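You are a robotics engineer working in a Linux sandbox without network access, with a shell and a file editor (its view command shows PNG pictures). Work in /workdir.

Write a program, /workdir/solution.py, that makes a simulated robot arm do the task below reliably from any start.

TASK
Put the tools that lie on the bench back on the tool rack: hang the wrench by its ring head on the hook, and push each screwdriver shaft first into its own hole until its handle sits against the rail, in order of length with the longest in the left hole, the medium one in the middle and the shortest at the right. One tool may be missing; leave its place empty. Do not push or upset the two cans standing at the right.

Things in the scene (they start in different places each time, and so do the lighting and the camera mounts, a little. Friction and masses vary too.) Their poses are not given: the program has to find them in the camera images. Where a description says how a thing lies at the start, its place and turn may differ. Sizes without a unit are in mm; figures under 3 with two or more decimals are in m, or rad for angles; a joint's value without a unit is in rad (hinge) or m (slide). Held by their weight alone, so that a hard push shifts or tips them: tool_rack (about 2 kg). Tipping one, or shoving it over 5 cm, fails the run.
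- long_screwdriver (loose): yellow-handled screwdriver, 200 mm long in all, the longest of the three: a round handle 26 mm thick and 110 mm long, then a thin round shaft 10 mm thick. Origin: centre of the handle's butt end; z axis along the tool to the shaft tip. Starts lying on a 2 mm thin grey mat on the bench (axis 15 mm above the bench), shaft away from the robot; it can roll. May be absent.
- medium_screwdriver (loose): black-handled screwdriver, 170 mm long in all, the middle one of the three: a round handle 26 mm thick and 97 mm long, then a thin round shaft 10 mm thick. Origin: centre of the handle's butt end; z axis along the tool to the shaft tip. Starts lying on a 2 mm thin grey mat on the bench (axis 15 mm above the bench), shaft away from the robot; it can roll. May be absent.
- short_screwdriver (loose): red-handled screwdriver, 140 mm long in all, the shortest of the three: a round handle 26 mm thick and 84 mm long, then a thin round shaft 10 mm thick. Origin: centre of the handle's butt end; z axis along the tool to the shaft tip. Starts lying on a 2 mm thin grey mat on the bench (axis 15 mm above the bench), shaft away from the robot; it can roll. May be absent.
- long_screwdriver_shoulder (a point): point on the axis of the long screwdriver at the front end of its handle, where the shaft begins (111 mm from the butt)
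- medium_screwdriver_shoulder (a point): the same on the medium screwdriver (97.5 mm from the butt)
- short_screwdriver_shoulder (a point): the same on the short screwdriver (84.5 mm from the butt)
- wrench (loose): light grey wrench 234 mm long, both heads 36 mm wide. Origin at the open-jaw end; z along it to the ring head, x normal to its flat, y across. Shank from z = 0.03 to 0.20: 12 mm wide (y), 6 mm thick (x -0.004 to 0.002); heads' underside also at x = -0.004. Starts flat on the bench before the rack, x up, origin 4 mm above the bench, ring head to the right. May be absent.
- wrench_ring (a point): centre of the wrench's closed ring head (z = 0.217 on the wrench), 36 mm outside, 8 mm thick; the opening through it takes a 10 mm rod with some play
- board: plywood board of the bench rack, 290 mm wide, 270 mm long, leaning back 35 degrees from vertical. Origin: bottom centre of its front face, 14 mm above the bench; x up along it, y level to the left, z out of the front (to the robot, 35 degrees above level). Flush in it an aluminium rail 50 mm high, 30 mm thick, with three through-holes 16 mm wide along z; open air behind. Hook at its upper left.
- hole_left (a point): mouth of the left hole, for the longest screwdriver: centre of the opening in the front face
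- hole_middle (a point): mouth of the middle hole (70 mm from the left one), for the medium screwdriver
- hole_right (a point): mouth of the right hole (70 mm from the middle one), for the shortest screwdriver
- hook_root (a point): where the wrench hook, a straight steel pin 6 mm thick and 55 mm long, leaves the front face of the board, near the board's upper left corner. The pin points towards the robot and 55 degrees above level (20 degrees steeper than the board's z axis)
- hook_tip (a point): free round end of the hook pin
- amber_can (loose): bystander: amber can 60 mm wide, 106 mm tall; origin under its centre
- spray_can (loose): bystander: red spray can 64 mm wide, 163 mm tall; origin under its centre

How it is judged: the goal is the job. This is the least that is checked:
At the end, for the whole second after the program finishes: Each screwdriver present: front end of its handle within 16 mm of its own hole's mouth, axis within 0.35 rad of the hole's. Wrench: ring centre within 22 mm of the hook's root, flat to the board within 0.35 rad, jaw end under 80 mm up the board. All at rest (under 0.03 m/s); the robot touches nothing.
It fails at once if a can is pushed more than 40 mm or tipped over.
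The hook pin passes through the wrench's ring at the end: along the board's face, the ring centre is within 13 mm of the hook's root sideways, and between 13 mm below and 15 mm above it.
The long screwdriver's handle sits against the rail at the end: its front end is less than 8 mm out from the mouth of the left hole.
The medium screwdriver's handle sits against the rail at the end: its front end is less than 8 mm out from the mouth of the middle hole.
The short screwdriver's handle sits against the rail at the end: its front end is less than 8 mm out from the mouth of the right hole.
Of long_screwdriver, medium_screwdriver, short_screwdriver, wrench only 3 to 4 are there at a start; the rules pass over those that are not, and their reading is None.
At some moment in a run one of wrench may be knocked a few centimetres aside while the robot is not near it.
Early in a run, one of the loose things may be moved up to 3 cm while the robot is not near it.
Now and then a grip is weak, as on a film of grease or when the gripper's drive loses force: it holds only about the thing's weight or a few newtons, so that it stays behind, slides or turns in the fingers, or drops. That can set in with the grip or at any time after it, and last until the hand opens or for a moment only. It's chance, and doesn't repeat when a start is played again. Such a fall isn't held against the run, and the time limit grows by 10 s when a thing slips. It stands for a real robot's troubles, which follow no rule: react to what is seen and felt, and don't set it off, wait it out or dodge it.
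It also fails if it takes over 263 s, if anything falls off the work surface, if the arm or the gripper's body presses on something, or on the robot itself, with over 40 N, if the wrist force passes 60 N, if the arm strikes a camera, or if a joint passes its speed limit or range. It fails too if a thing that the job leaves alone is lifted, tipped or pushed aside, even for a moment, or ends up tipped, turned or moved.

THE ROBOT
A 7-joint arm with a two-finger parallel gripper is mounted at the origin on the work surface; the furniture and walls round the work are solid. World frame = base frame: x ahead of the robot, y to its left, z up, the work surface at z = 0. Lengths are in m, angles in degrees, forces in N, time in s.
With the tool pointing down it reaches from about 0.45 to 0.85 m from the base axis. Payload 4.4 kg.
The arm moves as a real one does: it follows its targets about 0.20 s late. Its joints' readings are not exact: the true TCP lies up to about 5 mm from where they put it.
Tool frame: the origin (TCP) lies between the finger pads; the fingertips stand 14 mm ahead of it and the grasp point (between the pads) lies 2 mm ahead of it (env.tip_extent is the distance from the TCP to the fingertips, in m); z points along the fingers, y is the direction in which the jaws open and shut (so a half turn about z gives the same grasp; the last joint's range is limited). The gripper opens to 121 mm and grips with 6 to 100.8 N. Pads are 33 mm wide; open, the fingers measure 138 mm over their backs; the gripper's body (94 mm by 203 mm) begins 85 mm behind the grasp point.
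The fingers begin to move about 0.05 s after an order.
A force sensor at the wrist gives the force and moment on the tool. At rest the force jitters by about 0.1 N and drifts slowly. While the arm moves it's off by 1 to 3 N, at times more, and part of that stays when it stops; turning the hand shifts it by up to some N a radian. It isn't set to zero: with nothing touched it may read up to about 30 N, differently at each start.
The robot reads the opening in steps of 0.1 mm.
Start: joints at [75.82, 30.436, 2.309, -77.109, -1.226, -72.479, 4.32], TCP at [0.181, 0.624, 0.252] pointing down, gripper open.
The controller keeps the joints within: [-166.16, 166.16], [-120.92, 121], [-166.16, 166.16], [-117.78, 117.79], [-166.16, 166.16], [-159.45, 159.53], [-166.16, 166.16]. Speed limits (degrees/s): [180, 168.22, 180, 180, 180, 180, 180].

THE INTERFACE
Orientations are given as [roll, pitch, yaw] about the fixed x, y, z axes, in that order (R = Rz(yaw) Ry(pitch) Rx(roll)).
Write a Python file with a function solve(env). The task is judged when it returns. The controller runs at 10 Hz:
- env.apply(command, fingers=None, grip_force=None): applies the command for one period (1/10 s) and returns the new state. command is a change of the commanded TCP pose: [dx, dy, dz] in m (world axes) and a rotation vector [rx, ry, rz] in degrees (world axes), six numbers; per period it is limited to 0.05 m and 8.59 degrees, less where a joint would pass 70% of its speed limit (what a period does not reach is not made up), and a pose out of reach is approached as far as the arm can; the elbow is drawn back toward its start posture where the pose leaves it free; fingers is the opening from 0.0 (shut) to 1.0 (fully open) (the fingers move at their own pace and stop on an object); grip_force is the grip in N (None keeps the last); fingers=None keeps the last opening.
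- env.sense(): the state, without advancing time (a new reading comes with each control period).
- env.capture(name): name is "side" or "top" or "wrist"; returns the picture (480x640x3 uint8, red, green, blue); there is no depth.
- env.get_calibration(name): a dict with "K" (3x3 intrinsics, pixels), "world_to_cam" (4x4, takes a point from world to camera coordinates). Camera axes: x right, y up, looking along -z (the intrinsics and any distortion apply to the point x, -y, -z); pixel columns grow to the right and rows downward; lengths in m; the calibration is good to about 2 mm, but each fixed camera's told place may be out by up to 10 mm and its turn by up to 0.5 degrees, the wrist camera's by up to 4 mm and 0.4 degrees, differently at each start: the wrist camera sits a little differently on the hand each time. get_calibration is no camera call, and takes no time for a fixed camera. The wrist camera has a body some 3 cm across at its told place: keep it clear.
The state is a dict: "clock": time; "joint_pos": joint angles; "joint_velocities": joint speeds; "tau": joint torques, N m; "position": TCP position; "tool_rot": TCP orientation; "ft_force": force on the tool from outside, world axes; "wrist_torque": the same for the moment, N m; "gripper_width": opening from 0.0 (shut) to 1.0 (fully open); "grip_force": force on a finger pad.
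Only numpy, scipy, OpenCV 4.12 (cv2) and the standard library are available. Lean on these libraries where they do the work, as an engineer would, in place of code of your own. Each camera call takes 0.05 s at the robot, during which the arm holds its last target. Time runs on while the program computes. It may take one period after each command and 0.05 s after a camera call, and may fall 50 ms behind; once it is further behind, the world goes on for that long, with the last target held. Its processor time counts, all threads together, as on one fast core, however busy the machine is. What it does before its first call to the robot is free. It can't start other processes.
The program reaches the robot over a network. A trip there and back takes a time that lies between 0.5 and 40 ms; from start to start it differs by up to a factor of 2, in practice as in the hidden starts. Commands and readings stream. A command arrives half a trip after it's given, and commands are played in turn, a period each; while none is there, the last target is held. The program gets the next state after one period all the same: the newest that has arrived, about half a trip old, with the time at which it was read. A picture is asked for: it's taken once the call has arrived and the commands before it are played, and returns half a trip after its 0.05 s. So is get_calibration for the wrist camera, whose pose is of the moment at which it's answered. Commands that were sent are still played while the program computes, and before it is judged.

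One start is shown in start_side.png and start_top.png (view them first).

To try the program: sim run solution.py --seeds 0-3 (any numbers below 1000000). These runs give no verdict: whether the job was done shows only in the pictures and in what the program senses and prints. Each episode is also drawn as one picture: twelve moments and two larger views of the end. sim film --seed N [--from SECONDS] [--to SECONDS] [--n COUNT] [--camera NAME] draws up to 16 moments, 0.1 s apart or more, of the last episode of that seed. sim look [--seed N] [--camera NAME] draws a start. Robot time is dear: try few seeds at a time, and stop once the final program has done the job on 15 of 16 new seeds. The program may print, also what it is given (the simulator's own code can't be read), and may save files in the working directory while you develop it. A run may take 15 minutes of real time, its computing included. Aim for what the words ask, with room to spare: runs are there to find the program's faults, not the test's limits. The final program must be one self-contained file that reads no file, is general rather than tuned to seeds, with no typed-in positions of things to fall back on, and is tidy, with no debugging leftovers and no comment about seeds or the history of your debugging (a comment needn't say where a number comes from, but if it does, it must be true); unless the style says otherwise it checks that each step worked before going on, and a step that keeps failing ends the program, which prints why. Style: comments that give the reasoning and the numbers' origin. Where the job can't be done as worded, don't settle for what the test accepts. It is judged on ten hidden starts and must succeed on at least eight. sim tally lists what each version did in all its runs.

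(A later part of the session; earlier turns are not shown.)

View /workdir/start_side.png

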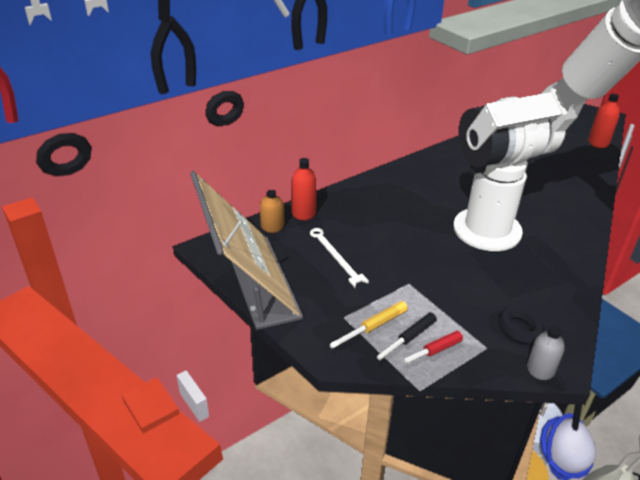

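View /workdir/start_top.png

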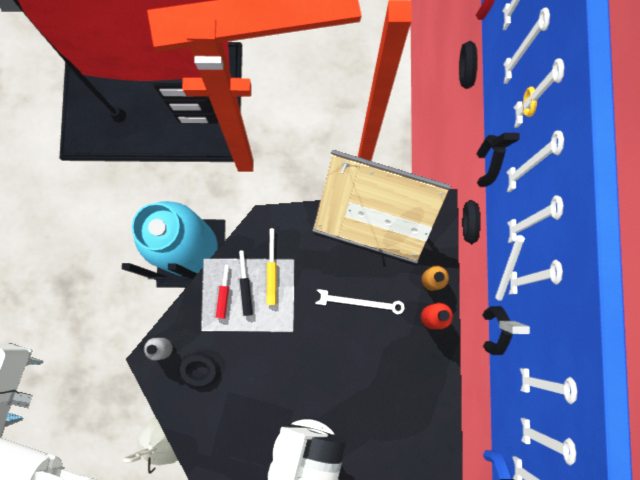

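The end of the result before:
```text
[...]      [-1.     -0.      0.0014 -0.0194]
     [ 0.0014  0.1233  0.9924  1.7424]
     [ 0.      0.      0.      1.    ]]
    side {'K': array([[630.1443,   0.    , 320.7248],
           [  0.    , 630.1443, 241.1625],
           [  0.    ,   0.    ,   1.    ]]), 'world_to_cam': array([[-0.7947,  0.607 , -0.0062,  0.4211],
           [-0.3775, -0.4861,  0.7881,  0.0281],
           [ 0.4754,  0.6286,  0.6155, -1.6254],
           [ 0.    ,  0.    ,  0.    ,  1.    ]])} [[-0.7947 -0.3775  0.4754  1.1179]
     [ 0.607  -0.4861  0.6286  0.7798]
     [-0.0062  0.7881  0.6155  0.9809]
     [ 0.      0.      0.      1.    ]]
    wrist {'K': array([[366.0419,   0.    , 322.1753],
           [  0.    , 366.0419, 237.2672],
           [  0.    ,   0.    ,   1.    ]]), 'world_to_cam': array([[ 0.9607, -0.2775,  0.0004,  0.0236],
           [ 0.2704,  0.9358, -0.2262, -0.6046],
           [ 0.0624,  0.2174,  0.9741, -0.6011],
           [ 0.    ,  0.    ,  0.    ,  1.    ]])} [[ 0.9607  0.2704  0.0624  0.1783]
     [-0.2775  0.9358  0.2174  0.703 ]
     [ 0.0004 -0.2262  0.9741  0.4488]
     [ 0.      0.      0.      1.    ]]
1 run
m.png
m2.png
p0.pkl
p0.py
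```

```bash
cd /workdir; cat > dev/a.py <<'E'
import pickle,numpy as np,cv2
np.set_printoptions(precision=4,suppress=True,linewidth=150)
d=pickle.load(open('dev/p0.pkl','rb'))
im,c=d['top'];T=np.linalg.inv(c['world_to_cam']);K=c['K']
def bp(u,v,z):
    u=u/1.7+140;v=v/1.7+110
    r=T[:3,:3]@np.array([(u-K[0,2])/K[0,0],-(v-K[1,2])/K[1,1],-1]);return T[:3,3]+r*(z-T[2,3])/r[2]
for n,a in dict(bl=(293,178,.014),br=(460,252,.014),tl=(339,50,.235),tr=(527,135,.235),h1=(376,158,.1),h2=(419,177,.1),h3=(461,196,.1),hook=(359,75,.21),blk=(125,325,.015),yel=(182,303,.015),red=(238,288,.015),jaw=(272,215,0),ring=(385,294,0),can=(420,321,.16)).items(): print(n,bp(*a))
E
python3 dev/a.py
```

```text
bl [ 0.6208 -0.0115  0.014 ]
br [ 0.5041 -0.2713  0.014 ]
tl [ 0.762  -0.0762  0.235 ]
tr [ 0.6418 -0.3341  0.235 ]
h1 [ 0.636  -0.1358  0.1   ]
h2 [ 0.6072 -0.1997  0.1   ]
h3 [ 0.5785 -0.2618  0.1   ]
hook [ 0.7332 -0.1051  0.21  ]
blk [0.3908 0.2474 0.015 ]
yel [0.4247 0.16   0.015 ]
red [0.448  0.0736 0.015 ]
jaw [0.5642 0.0216 0.    ]
ring [ 0.4397 -0.1551  0.    ]
can [ 0.3901 -0.1918  0.16  ]
```

```bash
cd /workdir; cat > dev/base.py <<'E'
import numpy as np, pickle
from scipy.spatial.transform import Rotation as Ro
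LOG=[];PICS=[]
def rot(s): return Ro.from_euler('xyz',s['tool_rot'],degrees=True)
def ori(yaw,tilt=0,roll=0): return Ro.from_euler('z',yaw,degrees=True)*Ro.from_euler('y',-tilt,degrees=True)*Ro.from_euler('x',180+roll,degrees=True)
def move(env,p,R,v=0.25,w=50,f=None,gf=None,hold=6):
    s=env.sense();dp=np.array(p)-s['position'];dr=(R*rot(s).inv()).as_rotvec(degrees=True)
    n=int(max(np.linalg.norm(dp)/v,np.linalg.norm(dr)/w)*15)+2
    u=np.linspace(0,1,n+1);u=np.diff(3*u*u-2*u**3)
    for k in u: LOG.append(env.apply(np.r_[dp*k,dr*k],f,gf))
    for k in range(hold): LOG.append(env.apply(np.zeros(6)))
    s=LOG[-1];print(s['clock'],s['position'].round(4),(s['position']-p).round(4),(R*rot(s).inv()).as_rotvec(degrees=True).round(2),s['joint_pos'].round(1),s['ft_force'].round(1))
def snap(env,n='wrist'):
    PICS.append((n,env.capture(n),env.get_calibration(n),env.sense()))
E
cat dev/base.py > dev/p1.py; cat >> dev/p1.py <<'E'
def solve(env):
    snap(env,'top')
    move(env,[.42,.40,.28],ori(30))
    move(env,[.44,.16,.15],ori(0));snap(env)
    move(env,[.44,.16,.07],ori(0));snap(env);snap(env,'side')
    move(env,[.44,.16,.07],ori(0,20));snap(env)
    move(env,[.50,-.03,.2],ori(-60));snap(env)
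    move(env,[.51,-.05,.15],ori(-125));snap(env)
    move(env,[.54,-.15,.30],ori(-24));snap(env)
    move(env,[.58,-.15,.25],ori(-24,20));snap(env)
    move(env,[.60,-.15,.28],ori(-24,40));snap(env);snap(env,'side')
    move(env,[.57,-.14,.20],ori(-24,0),f=0.2);snap(env)
    move(env,[.52,-.10,.20],ori(-24,-20),f=0);snap(env);snap(env,'side')
    move(env,[.66,-.06,.32],ori(-24,10,15),f=1);snap(env)
    pickle.dump((LOG,PICS),open('/workdir/dev/p1.pkl','wb'))
E
sim run dev/p1.py --seeds 0
cat > dev/mont.py <<'E'
import cv2,numpy as np
def mont(ims,fn='dev/m.png',c=3):
    ims=list(ims)
    while len(ims)%c: ims.append(np.zeros_like(ims[0]))
    cv2.imwrite(fn,np.vstack([np.hstack(ims[i:i+c]) for i in range(0,len(ims),c)])[...,::-1])
E
python3 -c "
import sys,pickle;sys.path.append('dev');from mont import *
L,P=pickle.load(open('dev/p1.pkl','rb'));mont([p[1] for p in P[1:7]]);mont([p[1] for p in P[7:]],'dev/m2.png')"
```

View /workdir/dev/m.png

View /workdir/dev/m2.png

```text
seed 0: ran (27.36 s)
  peaks (forces smoothed over 0.04 s; joint_speed as a share of its limit): {'wrist_N': 1.18, 'joint_speed': 0.66}
  printed:
    2.7667 [0.4199 0.4008 0.2809] [-0.0001  0.0008  0.0009] [-0.05  0.06 -0.04] [ 52.9  24.1  -8.2 -84.2   3.5 -71.9  14.3] [  6.   9. -16.]
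    5.1667 [0.4403 0.16   0.1499] [ 0.0003 -0.     -0.0001] [ 0.    0.01 -0.01] [  37.2   22.8  -16.5 -109.5    8.4  -48.8   16.4] [  5.8   7.6 -15.8]
    6.4833 [0.4403 0.1599 0.0706] [ 0.0003 -0.0001  0.0006] [-0.03  0.05  0.02] [  35.4   29.7  -14.6 -113.8   11.8  -37.8   13.3] [  6.    8.  -15.6]
    7.975 [0.4297 0.1554 0.0622] [-0.0103 -0.0046 -0.0078] [-0.1  -5.9   0.75] [  66.1   48.3  -59.4 -117.7   67.8  -37.6  -34.2] [  6.    7.8 -15.3]
    10.6833 [ 0.4989 -0.0303  0.1995] [-0.0011 -0.0003 -0.0005] [-0.01 -0.15 -0.03] [ 34.8  40.1 -56.9 -94.1  36.1 -66.2  28.8] [  5.5   6.7 -15.6]
    13.4917 [ 0.5101 -0.0501  0.1501] [ 0.0001 -0.0001  0.0001] [ 0.02 -0.    0.  ] [ 23.   34.4 -36.8 -98.7  24.3 -55.1 101.9] [  3.4   6.4 -15.6]
    17.4083 [ 0.54   -0.15    0.3001] [0.     0.     0.0001] [ 0.    0.03 -0.01] [-11.3  19.8  -0.5 -86.9   0.2 -73.2  12.2] [  6.1   7.2 -15.7]
    18.8167 [ 0.5801 -0.1505  0.2503] [ 0.0001 -0.0005  0.0003] [-0.   -0.01  0.06] [  -2.7   15.6   -6.  -105.5   -5.8  -39.8   19.7] [  5.8   7.7 -15.1]
    20.225 [ 0.5991 -0.1498  0.2789] [-0.0009  0.0002 -0.0011] [-0.09 -0.1   0.02] [  25.7   16.5  -33.9 -117.4  -18.1  -11.4   36.5] [  5.4   7.5 -14.6]
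    22.3167 [ 0.5706 -0.139   0.2005] [0.0006 0.001  0.0005] [-0.03  0.09 -0.08] [ -6.6  27.7  -5.  -90.6   2.7 -61.7  11.6] [  6.    7.6 -15.5]
    23.8333 [ 0.5198 -0.1     0.1999] [-0.0002  0.     -0.0001] [-0.01 -0.01  0.02] [-10.5  33.9   0.8 -82.1   4.4 -83.5  13. ] [  6.    7.1 -16.2]
    25.925 [ 0.6595 -0.0598  0.3197] [-0.0005  0.0002 -0.0003] [ 0.   -0.07 -0.03] [-10.6  21.1   3.3 -82.9  11.8 -62.8  10.8] [  5.9   7.3 -15. ]
seed 0 drawn, picture: /workdir/pics/film_2_0.png
1 run
```

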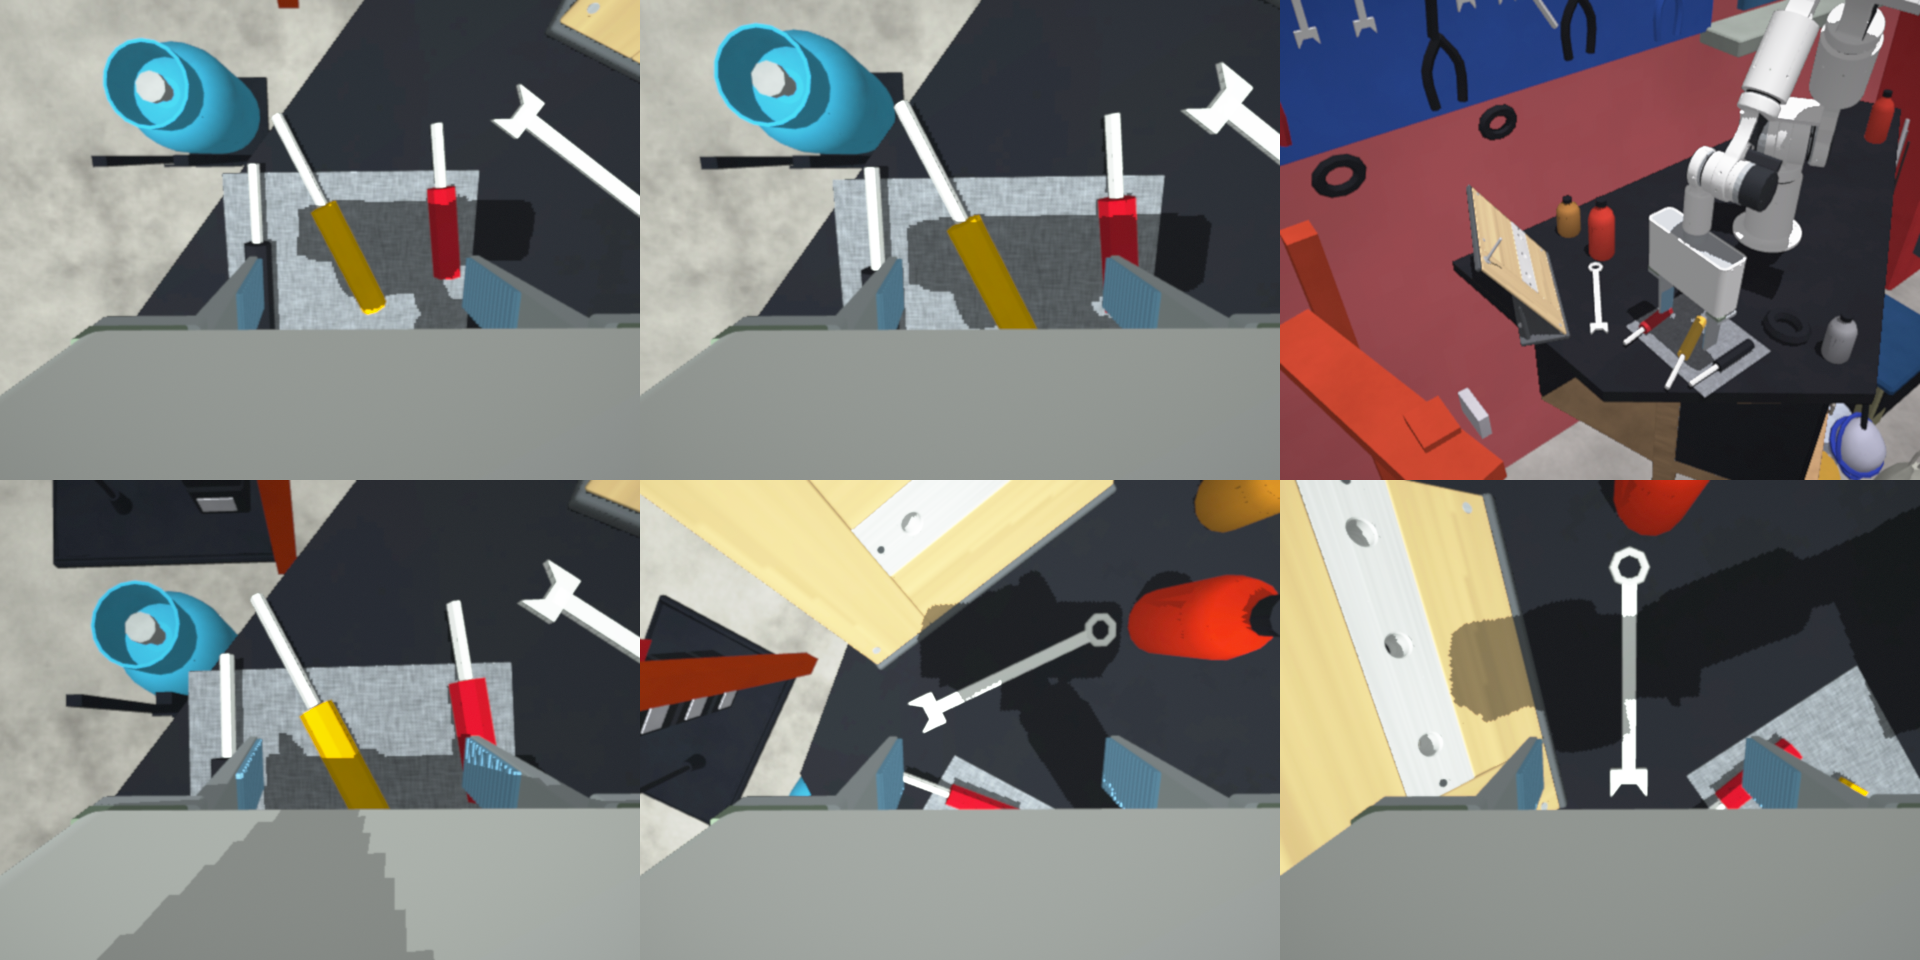

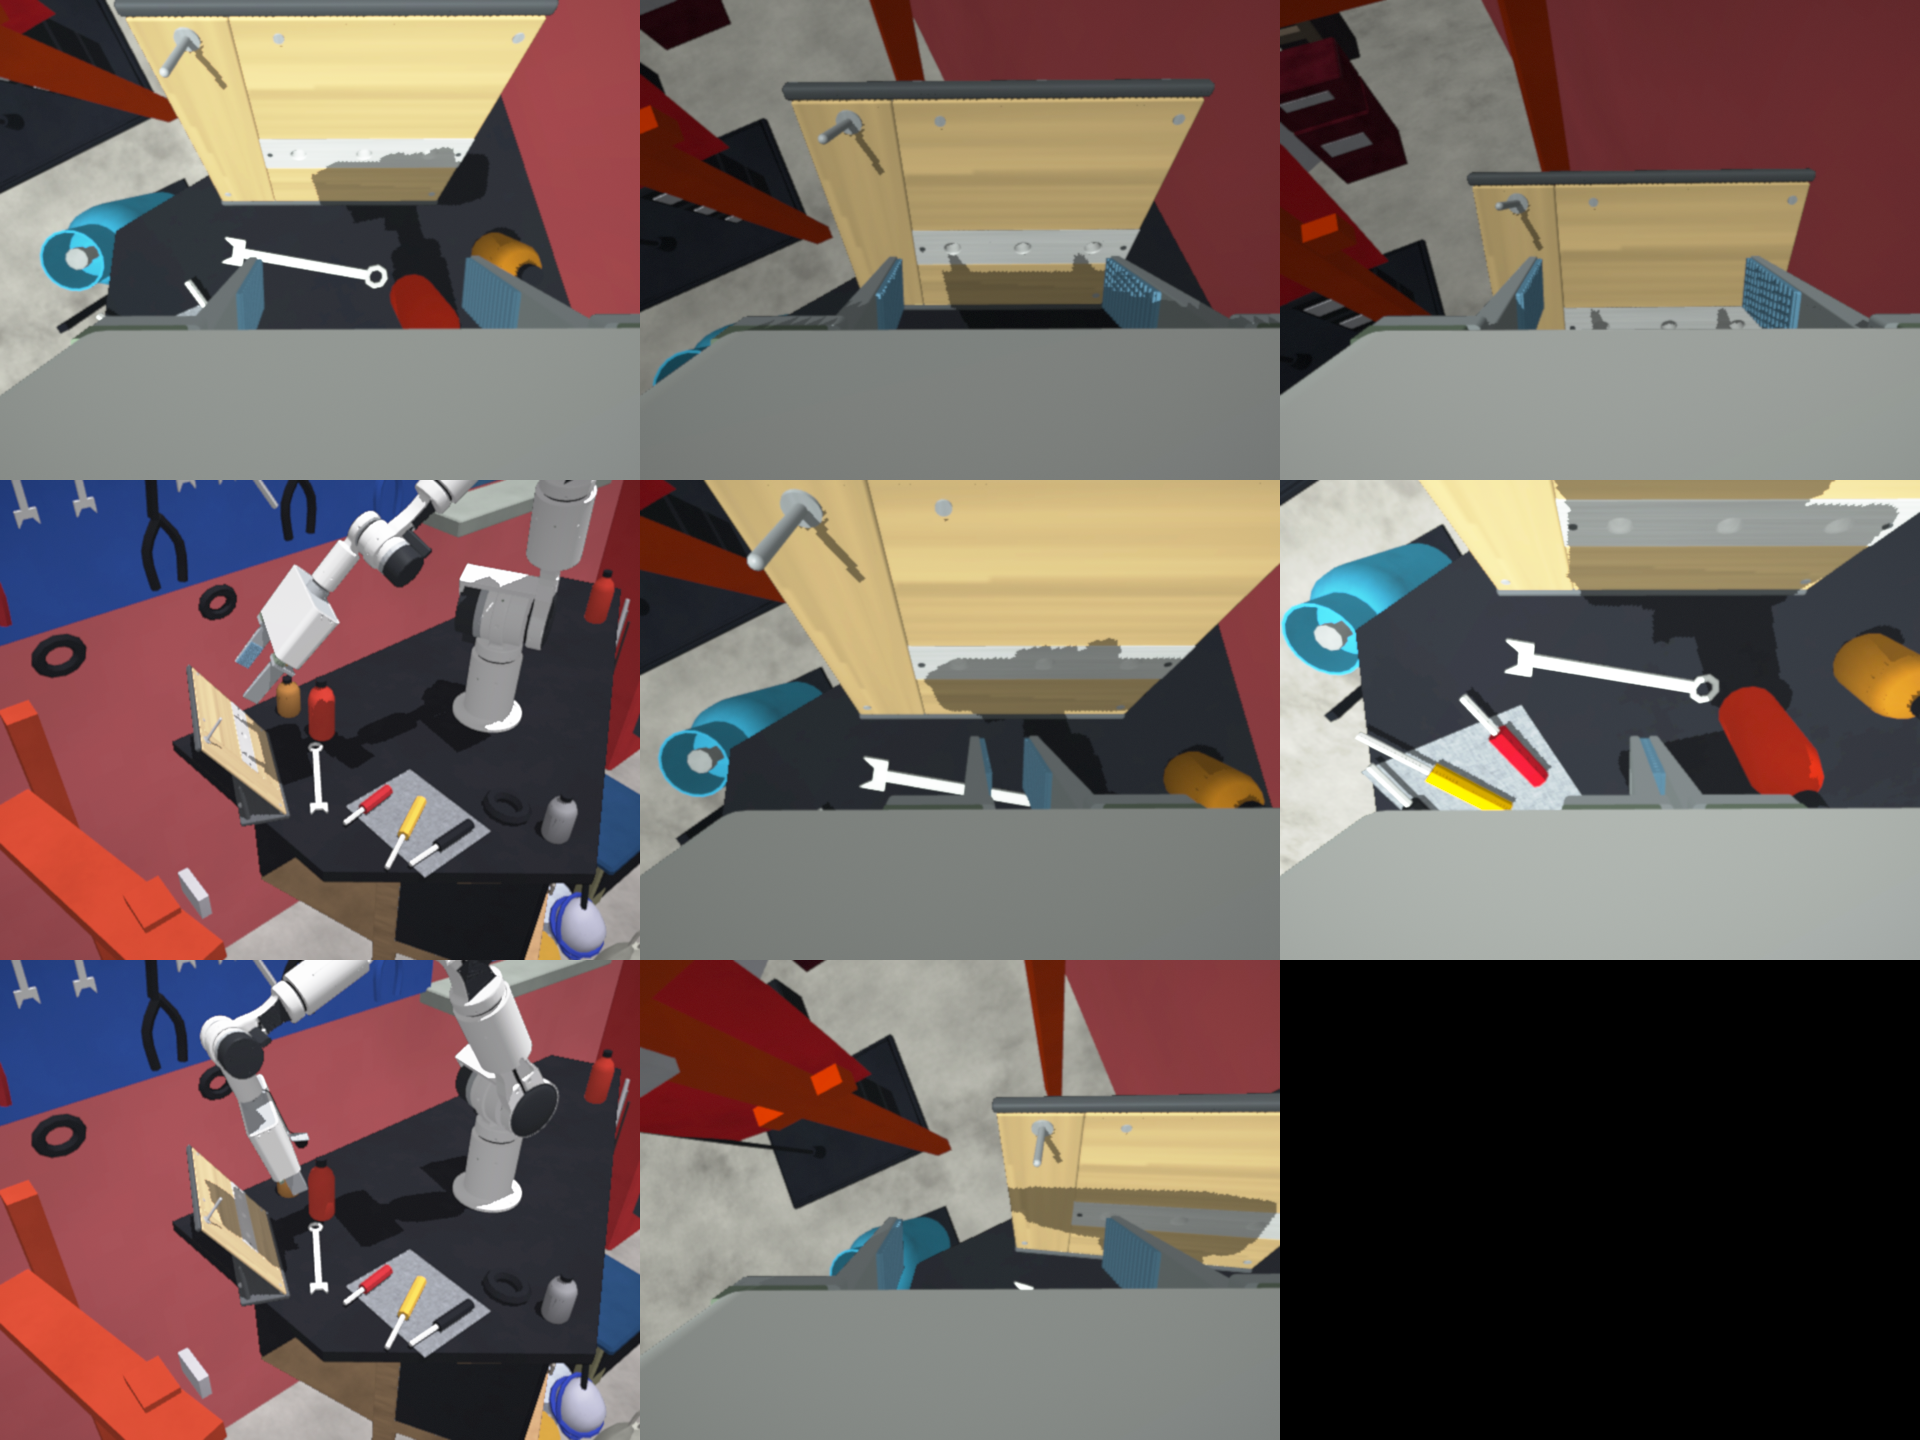

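```bash
cd /workdir; cat > dev/fk.py <<'E'
import pickle,numpy as np
from scipy.spatial.transform import Rotation as Ro
from scipy.optimize import least_squares
np.set_printoptions(precision=4,suppress=True,linewidth=150)
L,P=pickle.load(open('dev/p1.pkl','rb'))
Q=np.radians([s['joint_pos'] for s in L]);X=np.array([s['position'] for s in L]);R=Ro.from_euler('xyz',[s['tool_rot'] for s in L],degrees=True)
ax=np.array([[0,0,1],[0,1,0],[0,0,1],[0,-1,0],[0,0,1],[0,-1,0],[0,0,1.]])
def fk(x,Q):
    r=Ro.identity(len(Q));p=np.zeros((len(Q),3));o=x[:24].reshape(8,3)
    for i in range(7):
        p=p+r.apply(o[i]);r=r*Ro.from_rotvec(Q[:,i:i+1]*ax[i])
    return p+r.apply(o[7]),r*Ro.from_rotvec(x[24:27])
def f(x):
    p,r=fk(x,Q);return np.r_[(p-X).ravel(),.3*(r*R.inv()).as_rotvec().ravel(),1e-4*x[:24]]
s=least_squares(f,np.r_[np.zeros(24),0,0,3]);print(s.x[:24].reshape(8,3),s.x[24:],np.abs(s.fun).max(),s.fun.std())
for n,im,c,st in P:
    if n=='wrist':
        T=np.eye(4);T[:3,:3]=Ro.from_euler('xyz',st['tool_rot'],degrees=True).as_matrix();T[:3,3]=st['position']
        M=np.linalg.inv(T)@np.linalg.inv(c['world_to_cam']);print(M[:3,3],Ro.from_matrix(M[:3,:3]).as_euler('xyz',degrees=True))
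E
python3 dev/fk.py; python3 -c "
import sys,pickle;sys.path.append('dev');from mont import *
L,P=pickle.load(open('dev/p1.pkl','rb'))
z=lambda i,x,y:cv2.resize(P[i][1][y:y+200,x:x+320],None,fx=3,fy=3,interpolation=cv2.INTER_CUBIC)
mont([z(8,230,140),z(8,130,70),z(4,220,100),z(6,0,30),z(6,220,50),z(12,260,140)],c=2)"
```

View /workdir/dev/m.png

```text
[[-0.      0.      0.1435]
 [ 0.      0.0413  0.1435]
 [-0.      0.0413  0.2605]
 [ 0.     -0.0352  0.2605]
 [-0.     -0.0352  0.2   ]
 [ 0.     -0.0252  0.2   ]
 [-0.     -0.0252  0.1809]
 [ 0.     -0.      0.1809]] [0.     0.     3.1416] 2.6048499809794496e-05 1.4816228435873141e-06
[ 0.075  -0.0242 -0.1972] [167.0104   0.0257  89.9725]
[ 0.0749 -0.0242 -0.1971] [167.006    0.0275  89.9747]
[ 0.0749 -0.0241 -0.1971] [167.0063   0.0289  89.976 ]
[ 0.0749 -0.0242 -0.1971] [167.0035   0.0248  89.9675]
[ 0.075  -0.0242 -0.1971] [167.0083   0.0304  89.9739]
[ 0.075  -0.0241 -0.1971] [167.006    0.0261  89.977 ]
[ 0.0749 -0.0242 -0.1971] [167.0048   0.0259  89.9729]
[ 0.0749 -0.0242 -0.1971] [167.005    0.0275  89.9748]
[ 0.0749 -0.0242 -0.1971] [167.0021   0.0286  89.9729]
[ 0.075  -0.0241 -0.1971] [167.0058   0.027   89.9759]
[ 0.075  -0.0242 -0.1971] [167.0053   0.0273  89.9715]
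```

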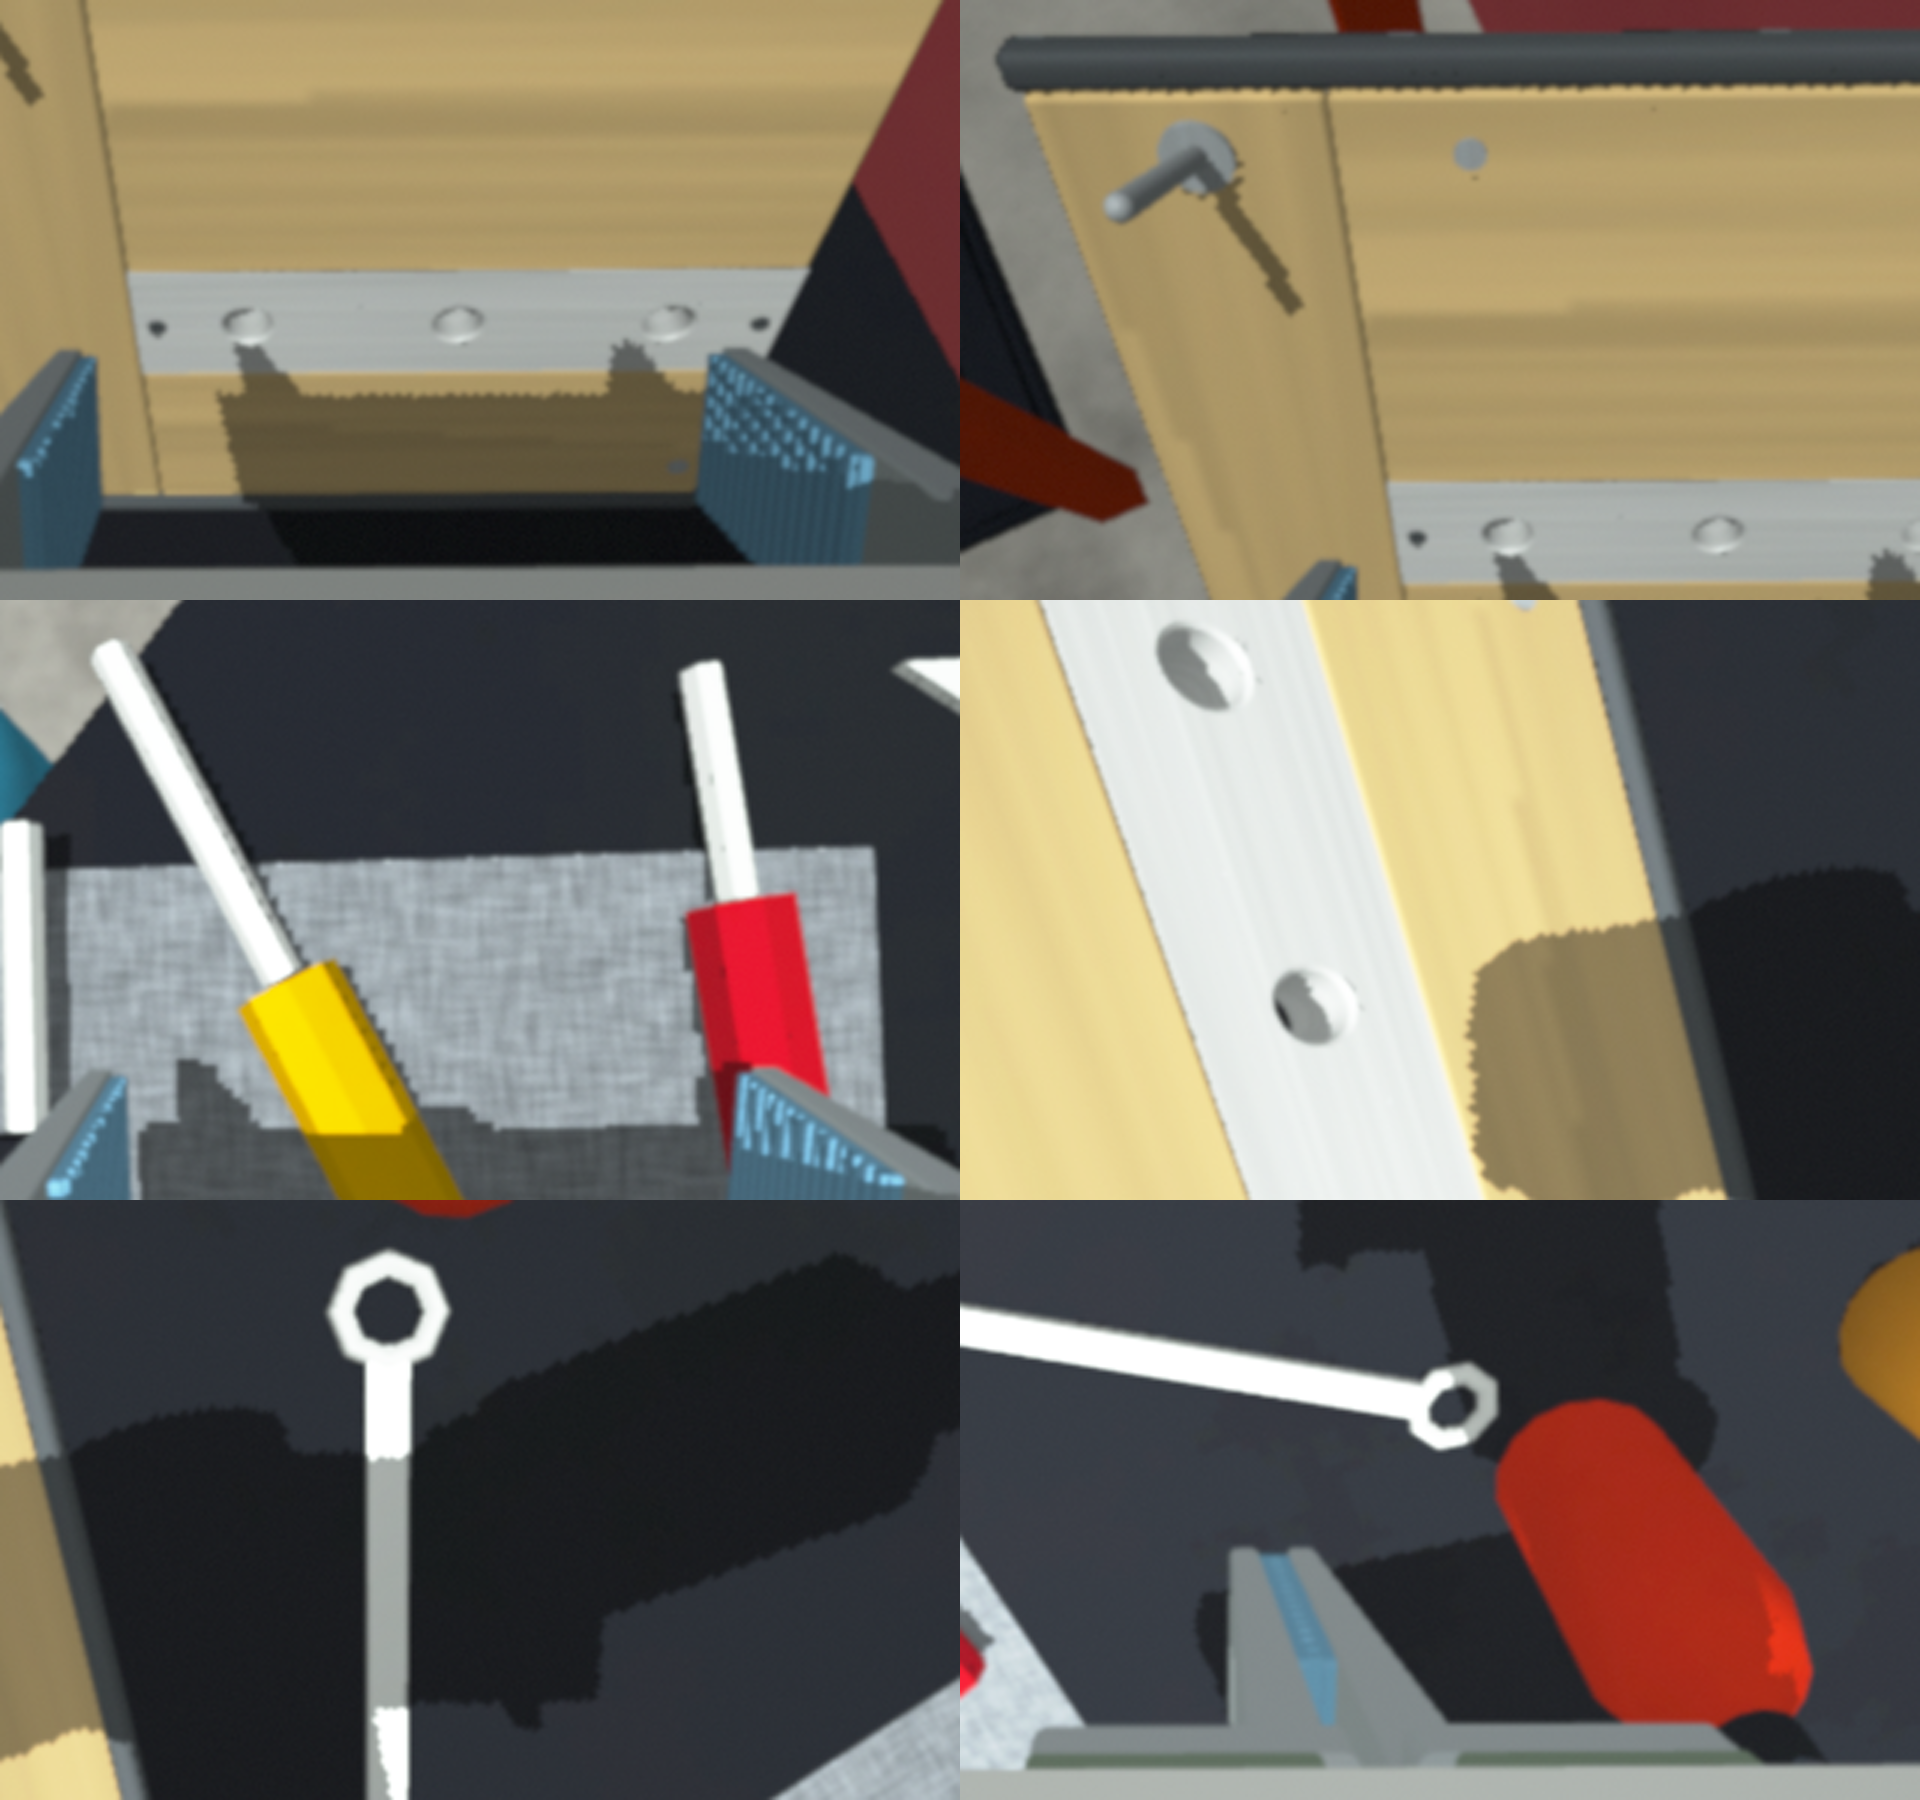

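```bash
cd /workdir; cat > dev/b.py <<'E'
import pickle,numpy as np,cv2,sys
sys.path.append('dev');from mont import *
from scipy.spatial.transform import Rotation as Ro
from scipy.optimize import least_squares
from scipy.ndimage import map_coordinates
np.set_printoptions(precision=4,suppress=True,linewidth=150)
L,P=pickle.load(open('dev/p1.pkl','rb'))
def T6(v):
    T=np.eye(4);T[:3,:3]=Ro.from_rotvec(v[3:6]).as_matrix();T[:3,3]=v[:3];return T
B0=np.eye(4);B0[:3,:3]=Ro.from_euler('yz',[-55,-24.2],degrees=True).as_matrix();B0[:3,3]=[.562,-.141,.014]
def proj(x,i,pts):
    c=P[i][2];M=np.linalg.inv(T6(x[6:12]))@c['world_to_cam']@B0@T6(x[:6]);q=pts@M[:3,:3].T+M[:3,3]
    n=np.c_[q[:,0],-q[:,1]]/-q[:,2:];n=n*(1+x[18]+x[19]*(n**2).sum(1,keepdims=True))
    return n*c['K'][0,0]+c['K'][:2,2]
def model(x):
    lo,hi,le,top,bot,w=x[12:18]
    S=[((.01,w),(.26,w),(0,1)),((.135,-w),(.26,-w),(0,-1)),((.01,-w),(.06,-w),(0,-1)),((lo,-.14),(lo,.06),(1,0)),((hi,-.14),(hi,.06),(-1,0)),((.08,le),(.115,le),(0,-1)),((top,-.14),(top,.14),(1,0)),((bot,-.14),(bot,.14),(-1,0))]
    p=np.vstack([np.linspace(a,b,30) for a,b,n in S]);n=np.repeat([s[2] for s in S],30,0)
    z=np.zeros(len(p));return np.c_[p,z],np.c_[n,z]
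x=np.r_[np.zeros(12),.075,.125,.065,.268,.002,.145,0,0]
V=[5,6,7,8,9,11,12,14]
for rng in [10,6,3,3]:
    obs=[]
    p,n=model(x)
    for i in V:
        im=P[i][1].astype(float);F=np.minimum(im[...,0],im[...,1])-im[...,2]
        u=proj(x,i,p);t=proj(x,i,p+1e-3*np.cross(n,[0,0,1]))-u;o=proj(x,i,p+1e-3*n)-u
        m=np.c_[t[:,1],-t[:,0]];m/=np.linalg.norm(m,axis=1)[:,None];m*=np.sign((m*o).sum(1))[:,None]
        s=np.arange(-rng-3,rng+3.01,.25);q=u[:,None]+s[None,:,None]*m[:,None]
        pr=map_coordinates(F,[q[...,1],q[...,0]],order=1)
        g=pr[:,8:-16]-pr[:,16:-8];k=g.argmax(1)+12
        w=pr[np.arange(len(p))[:,None],k[:,None]+np.arange(-10,11)]
        a,b=w[:,:2].mean(1),w[:,-2:].mean(1);d=s[k]+(((w-b[:,None])/(a-b+1e-9)[:,None]).clip(0,1).sum(1)-10.5)*.25
        ok=(a-b>18)&(b<15)&(u[:,0]>10)&(u[:,0]<630)&(u[:,1]>10)&((u[:,1]<250)|((u[:,1]<320)&(u[:,0]>275)&(u[:,0]<455)&(i not in(11,12))))
        obs.append((i,ok,u+d[:,None]*m,m))
    def f(x,pr=False):
        p,n=model(x);r=[]
        for i,ok,e,m in obs:
            a=((proj(x,i,p)-e)*m).sum(1)
            if pr: print(i,[f"{np.median(a[j*30:j*30+30][ok[j*30:j*30+30]]):.2f}" if ok[j*30:j*30+30].any() else '' for j in range(8)])
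            a[180:]*=.1
            r.append(a[ok])
        return np.r_[np.concatenate(r),x[6:9]/.003,x[9:12]/.005,(x[17]-.145)*1e5,x[18:20]*float(sys.argv[1])]
    s=least_squares(f,x,loss='soft_l1',f_scale=.3,x_scale=.01);x=s.x;print(x,np.median(abs(s.fun)))
f(x,True)
X,Y=np.meshgrid(np.arange(.29,-.01,-.0005),np.arange(.15,-.15,-.0005),indexing='ij')
ims=[]
for i in [6,7,8,9,11,12]:
    u=proj(x,i,np.c_[X.ravel(),Y.ravel(),0*X.ravel()]).reshape(*X.shape,2).astype('f4');im=cv2.remap(P[i][1],u,None,cv2.INTER_CUBIC);im[::20,::20]=(255,0,0);ims.append(im)
mont(ims);np.save('dev/x.npy',x)
E
python3 dev/b.py 1;python3 dev/b.py 100000
```

View /workdir/dev/m.png

```text
[ 0.0426 -0.006  -0.0029  0.0015  0.015   0.0054  0.0011  0.0036 -0.004  -0.0043 -0.0035 -0.0068  0.0304  0.0824  0.0734  0.2153 -0.0489  0.145
 -0.0128 -0.0068] 0.200959417880282
[-5.1615 -0.0181  0.0194 -0.0045  0.0039  0.008  -0.0006  0.0019 -0.0015  0.0009 -0.0003 -0.0075  5.2385  5.2901  0.0901  5.4207  5.1593  0.145
 -0.005   0.0012] 0.07409351493205496
[-5.0866  0.0849  0.0176 -0.0044  0.0038  0.0067 -0.0003  0.0016 -0.0002  0.0017 -0.0001 -0.0079  5.1627  5.2143  0.0901  5.3449  5.0835  0.145
 -0.0037  0.0093] 0.0642471021633284
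[-5.0066 -0.0858 -0.002  -0.0038 -0.0002  0.0065  0.0007  0.0017 -0.0002  0.0018  0.0038 -0.0084  5.0842  5.1362  0.0901  5.2669  5.0049  0.145
 -0.0041  0.0029] 0.055294576212964505
5 ['', '', '', '0.07', '0.10', '', '', '0.23']
6 ['', '', '', '-0.12', '-0.15', '', '', '-0.08']
7 ['', '', '', '0.30', '0.17', '', '0.20', '-0.16']
8 ['', '', '', '0.01', '-0.25', '', '0.68', '-0.64']
9 ['', '', '', '', '0.19', '', '-0.18', '']
11 ['', '', '', '0.10', '0.02', '', '', '-0.28']
12 ['', '', '', '-0.17', '-0.10', '', '', '-0.03']
14 ['', '', '', '-0.03', '-0.03', '', '-0.87', '-0.20']
[ 0.023  -0.006  -0.0036  0.0002  0.0143  0.0057  0.0016  0.0037  0.0002 -0.0037 -0.0029 -0.0056  0.0493  0.1016  0.0737  0.2349 -0.0306  0.145
 -0.      0.    ] 0.1949483979207417
[-5.0425 -0.0191  0.0341 -0.006   0.0068  0.0093 -0.0012  0.0021 -0.0006  0.0006 -0.0007 -0.0077  5.1201  5.1715  0.0847  5.3017  5.0413  0.145
  0.      0.    ] 0.1318308977398175
[-5.0311 -0.9554 -0.0778 -0.0053 -0.0153  0.0147  0.0004  0.0016  0.0009  0.004  -0.0005 -0.0038  5.1196  5.1726  0.0847  5.3049  5.0377  0.145
 -0.      0.    ] 0.05834402181751557
[-5.0311 -0.9554 -0.0778 -0.0053 -0.0153  0.0147 -0.      0.      0.     -0.      0.      0.      5.1196  5.1726  0.0847  5.3049  5.0377  0.145
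 -0.     -0.    ] 2.974308165664202e-14
5 ['', '', '', '', '', '', '', '']
6 ['', '', '', '', '', '', '', '']
7 ['', '', '', '', '', '', '', '']
8 ['', '', '', '', '', '', '', '']
9 ['', '', '', '', '', '', '', '']
11 ['', '', '', '', '', '', '', '']
12 ['', '', '', '', '', '', '', '']
14 ['', '', '', '', '', '', '', '']
```

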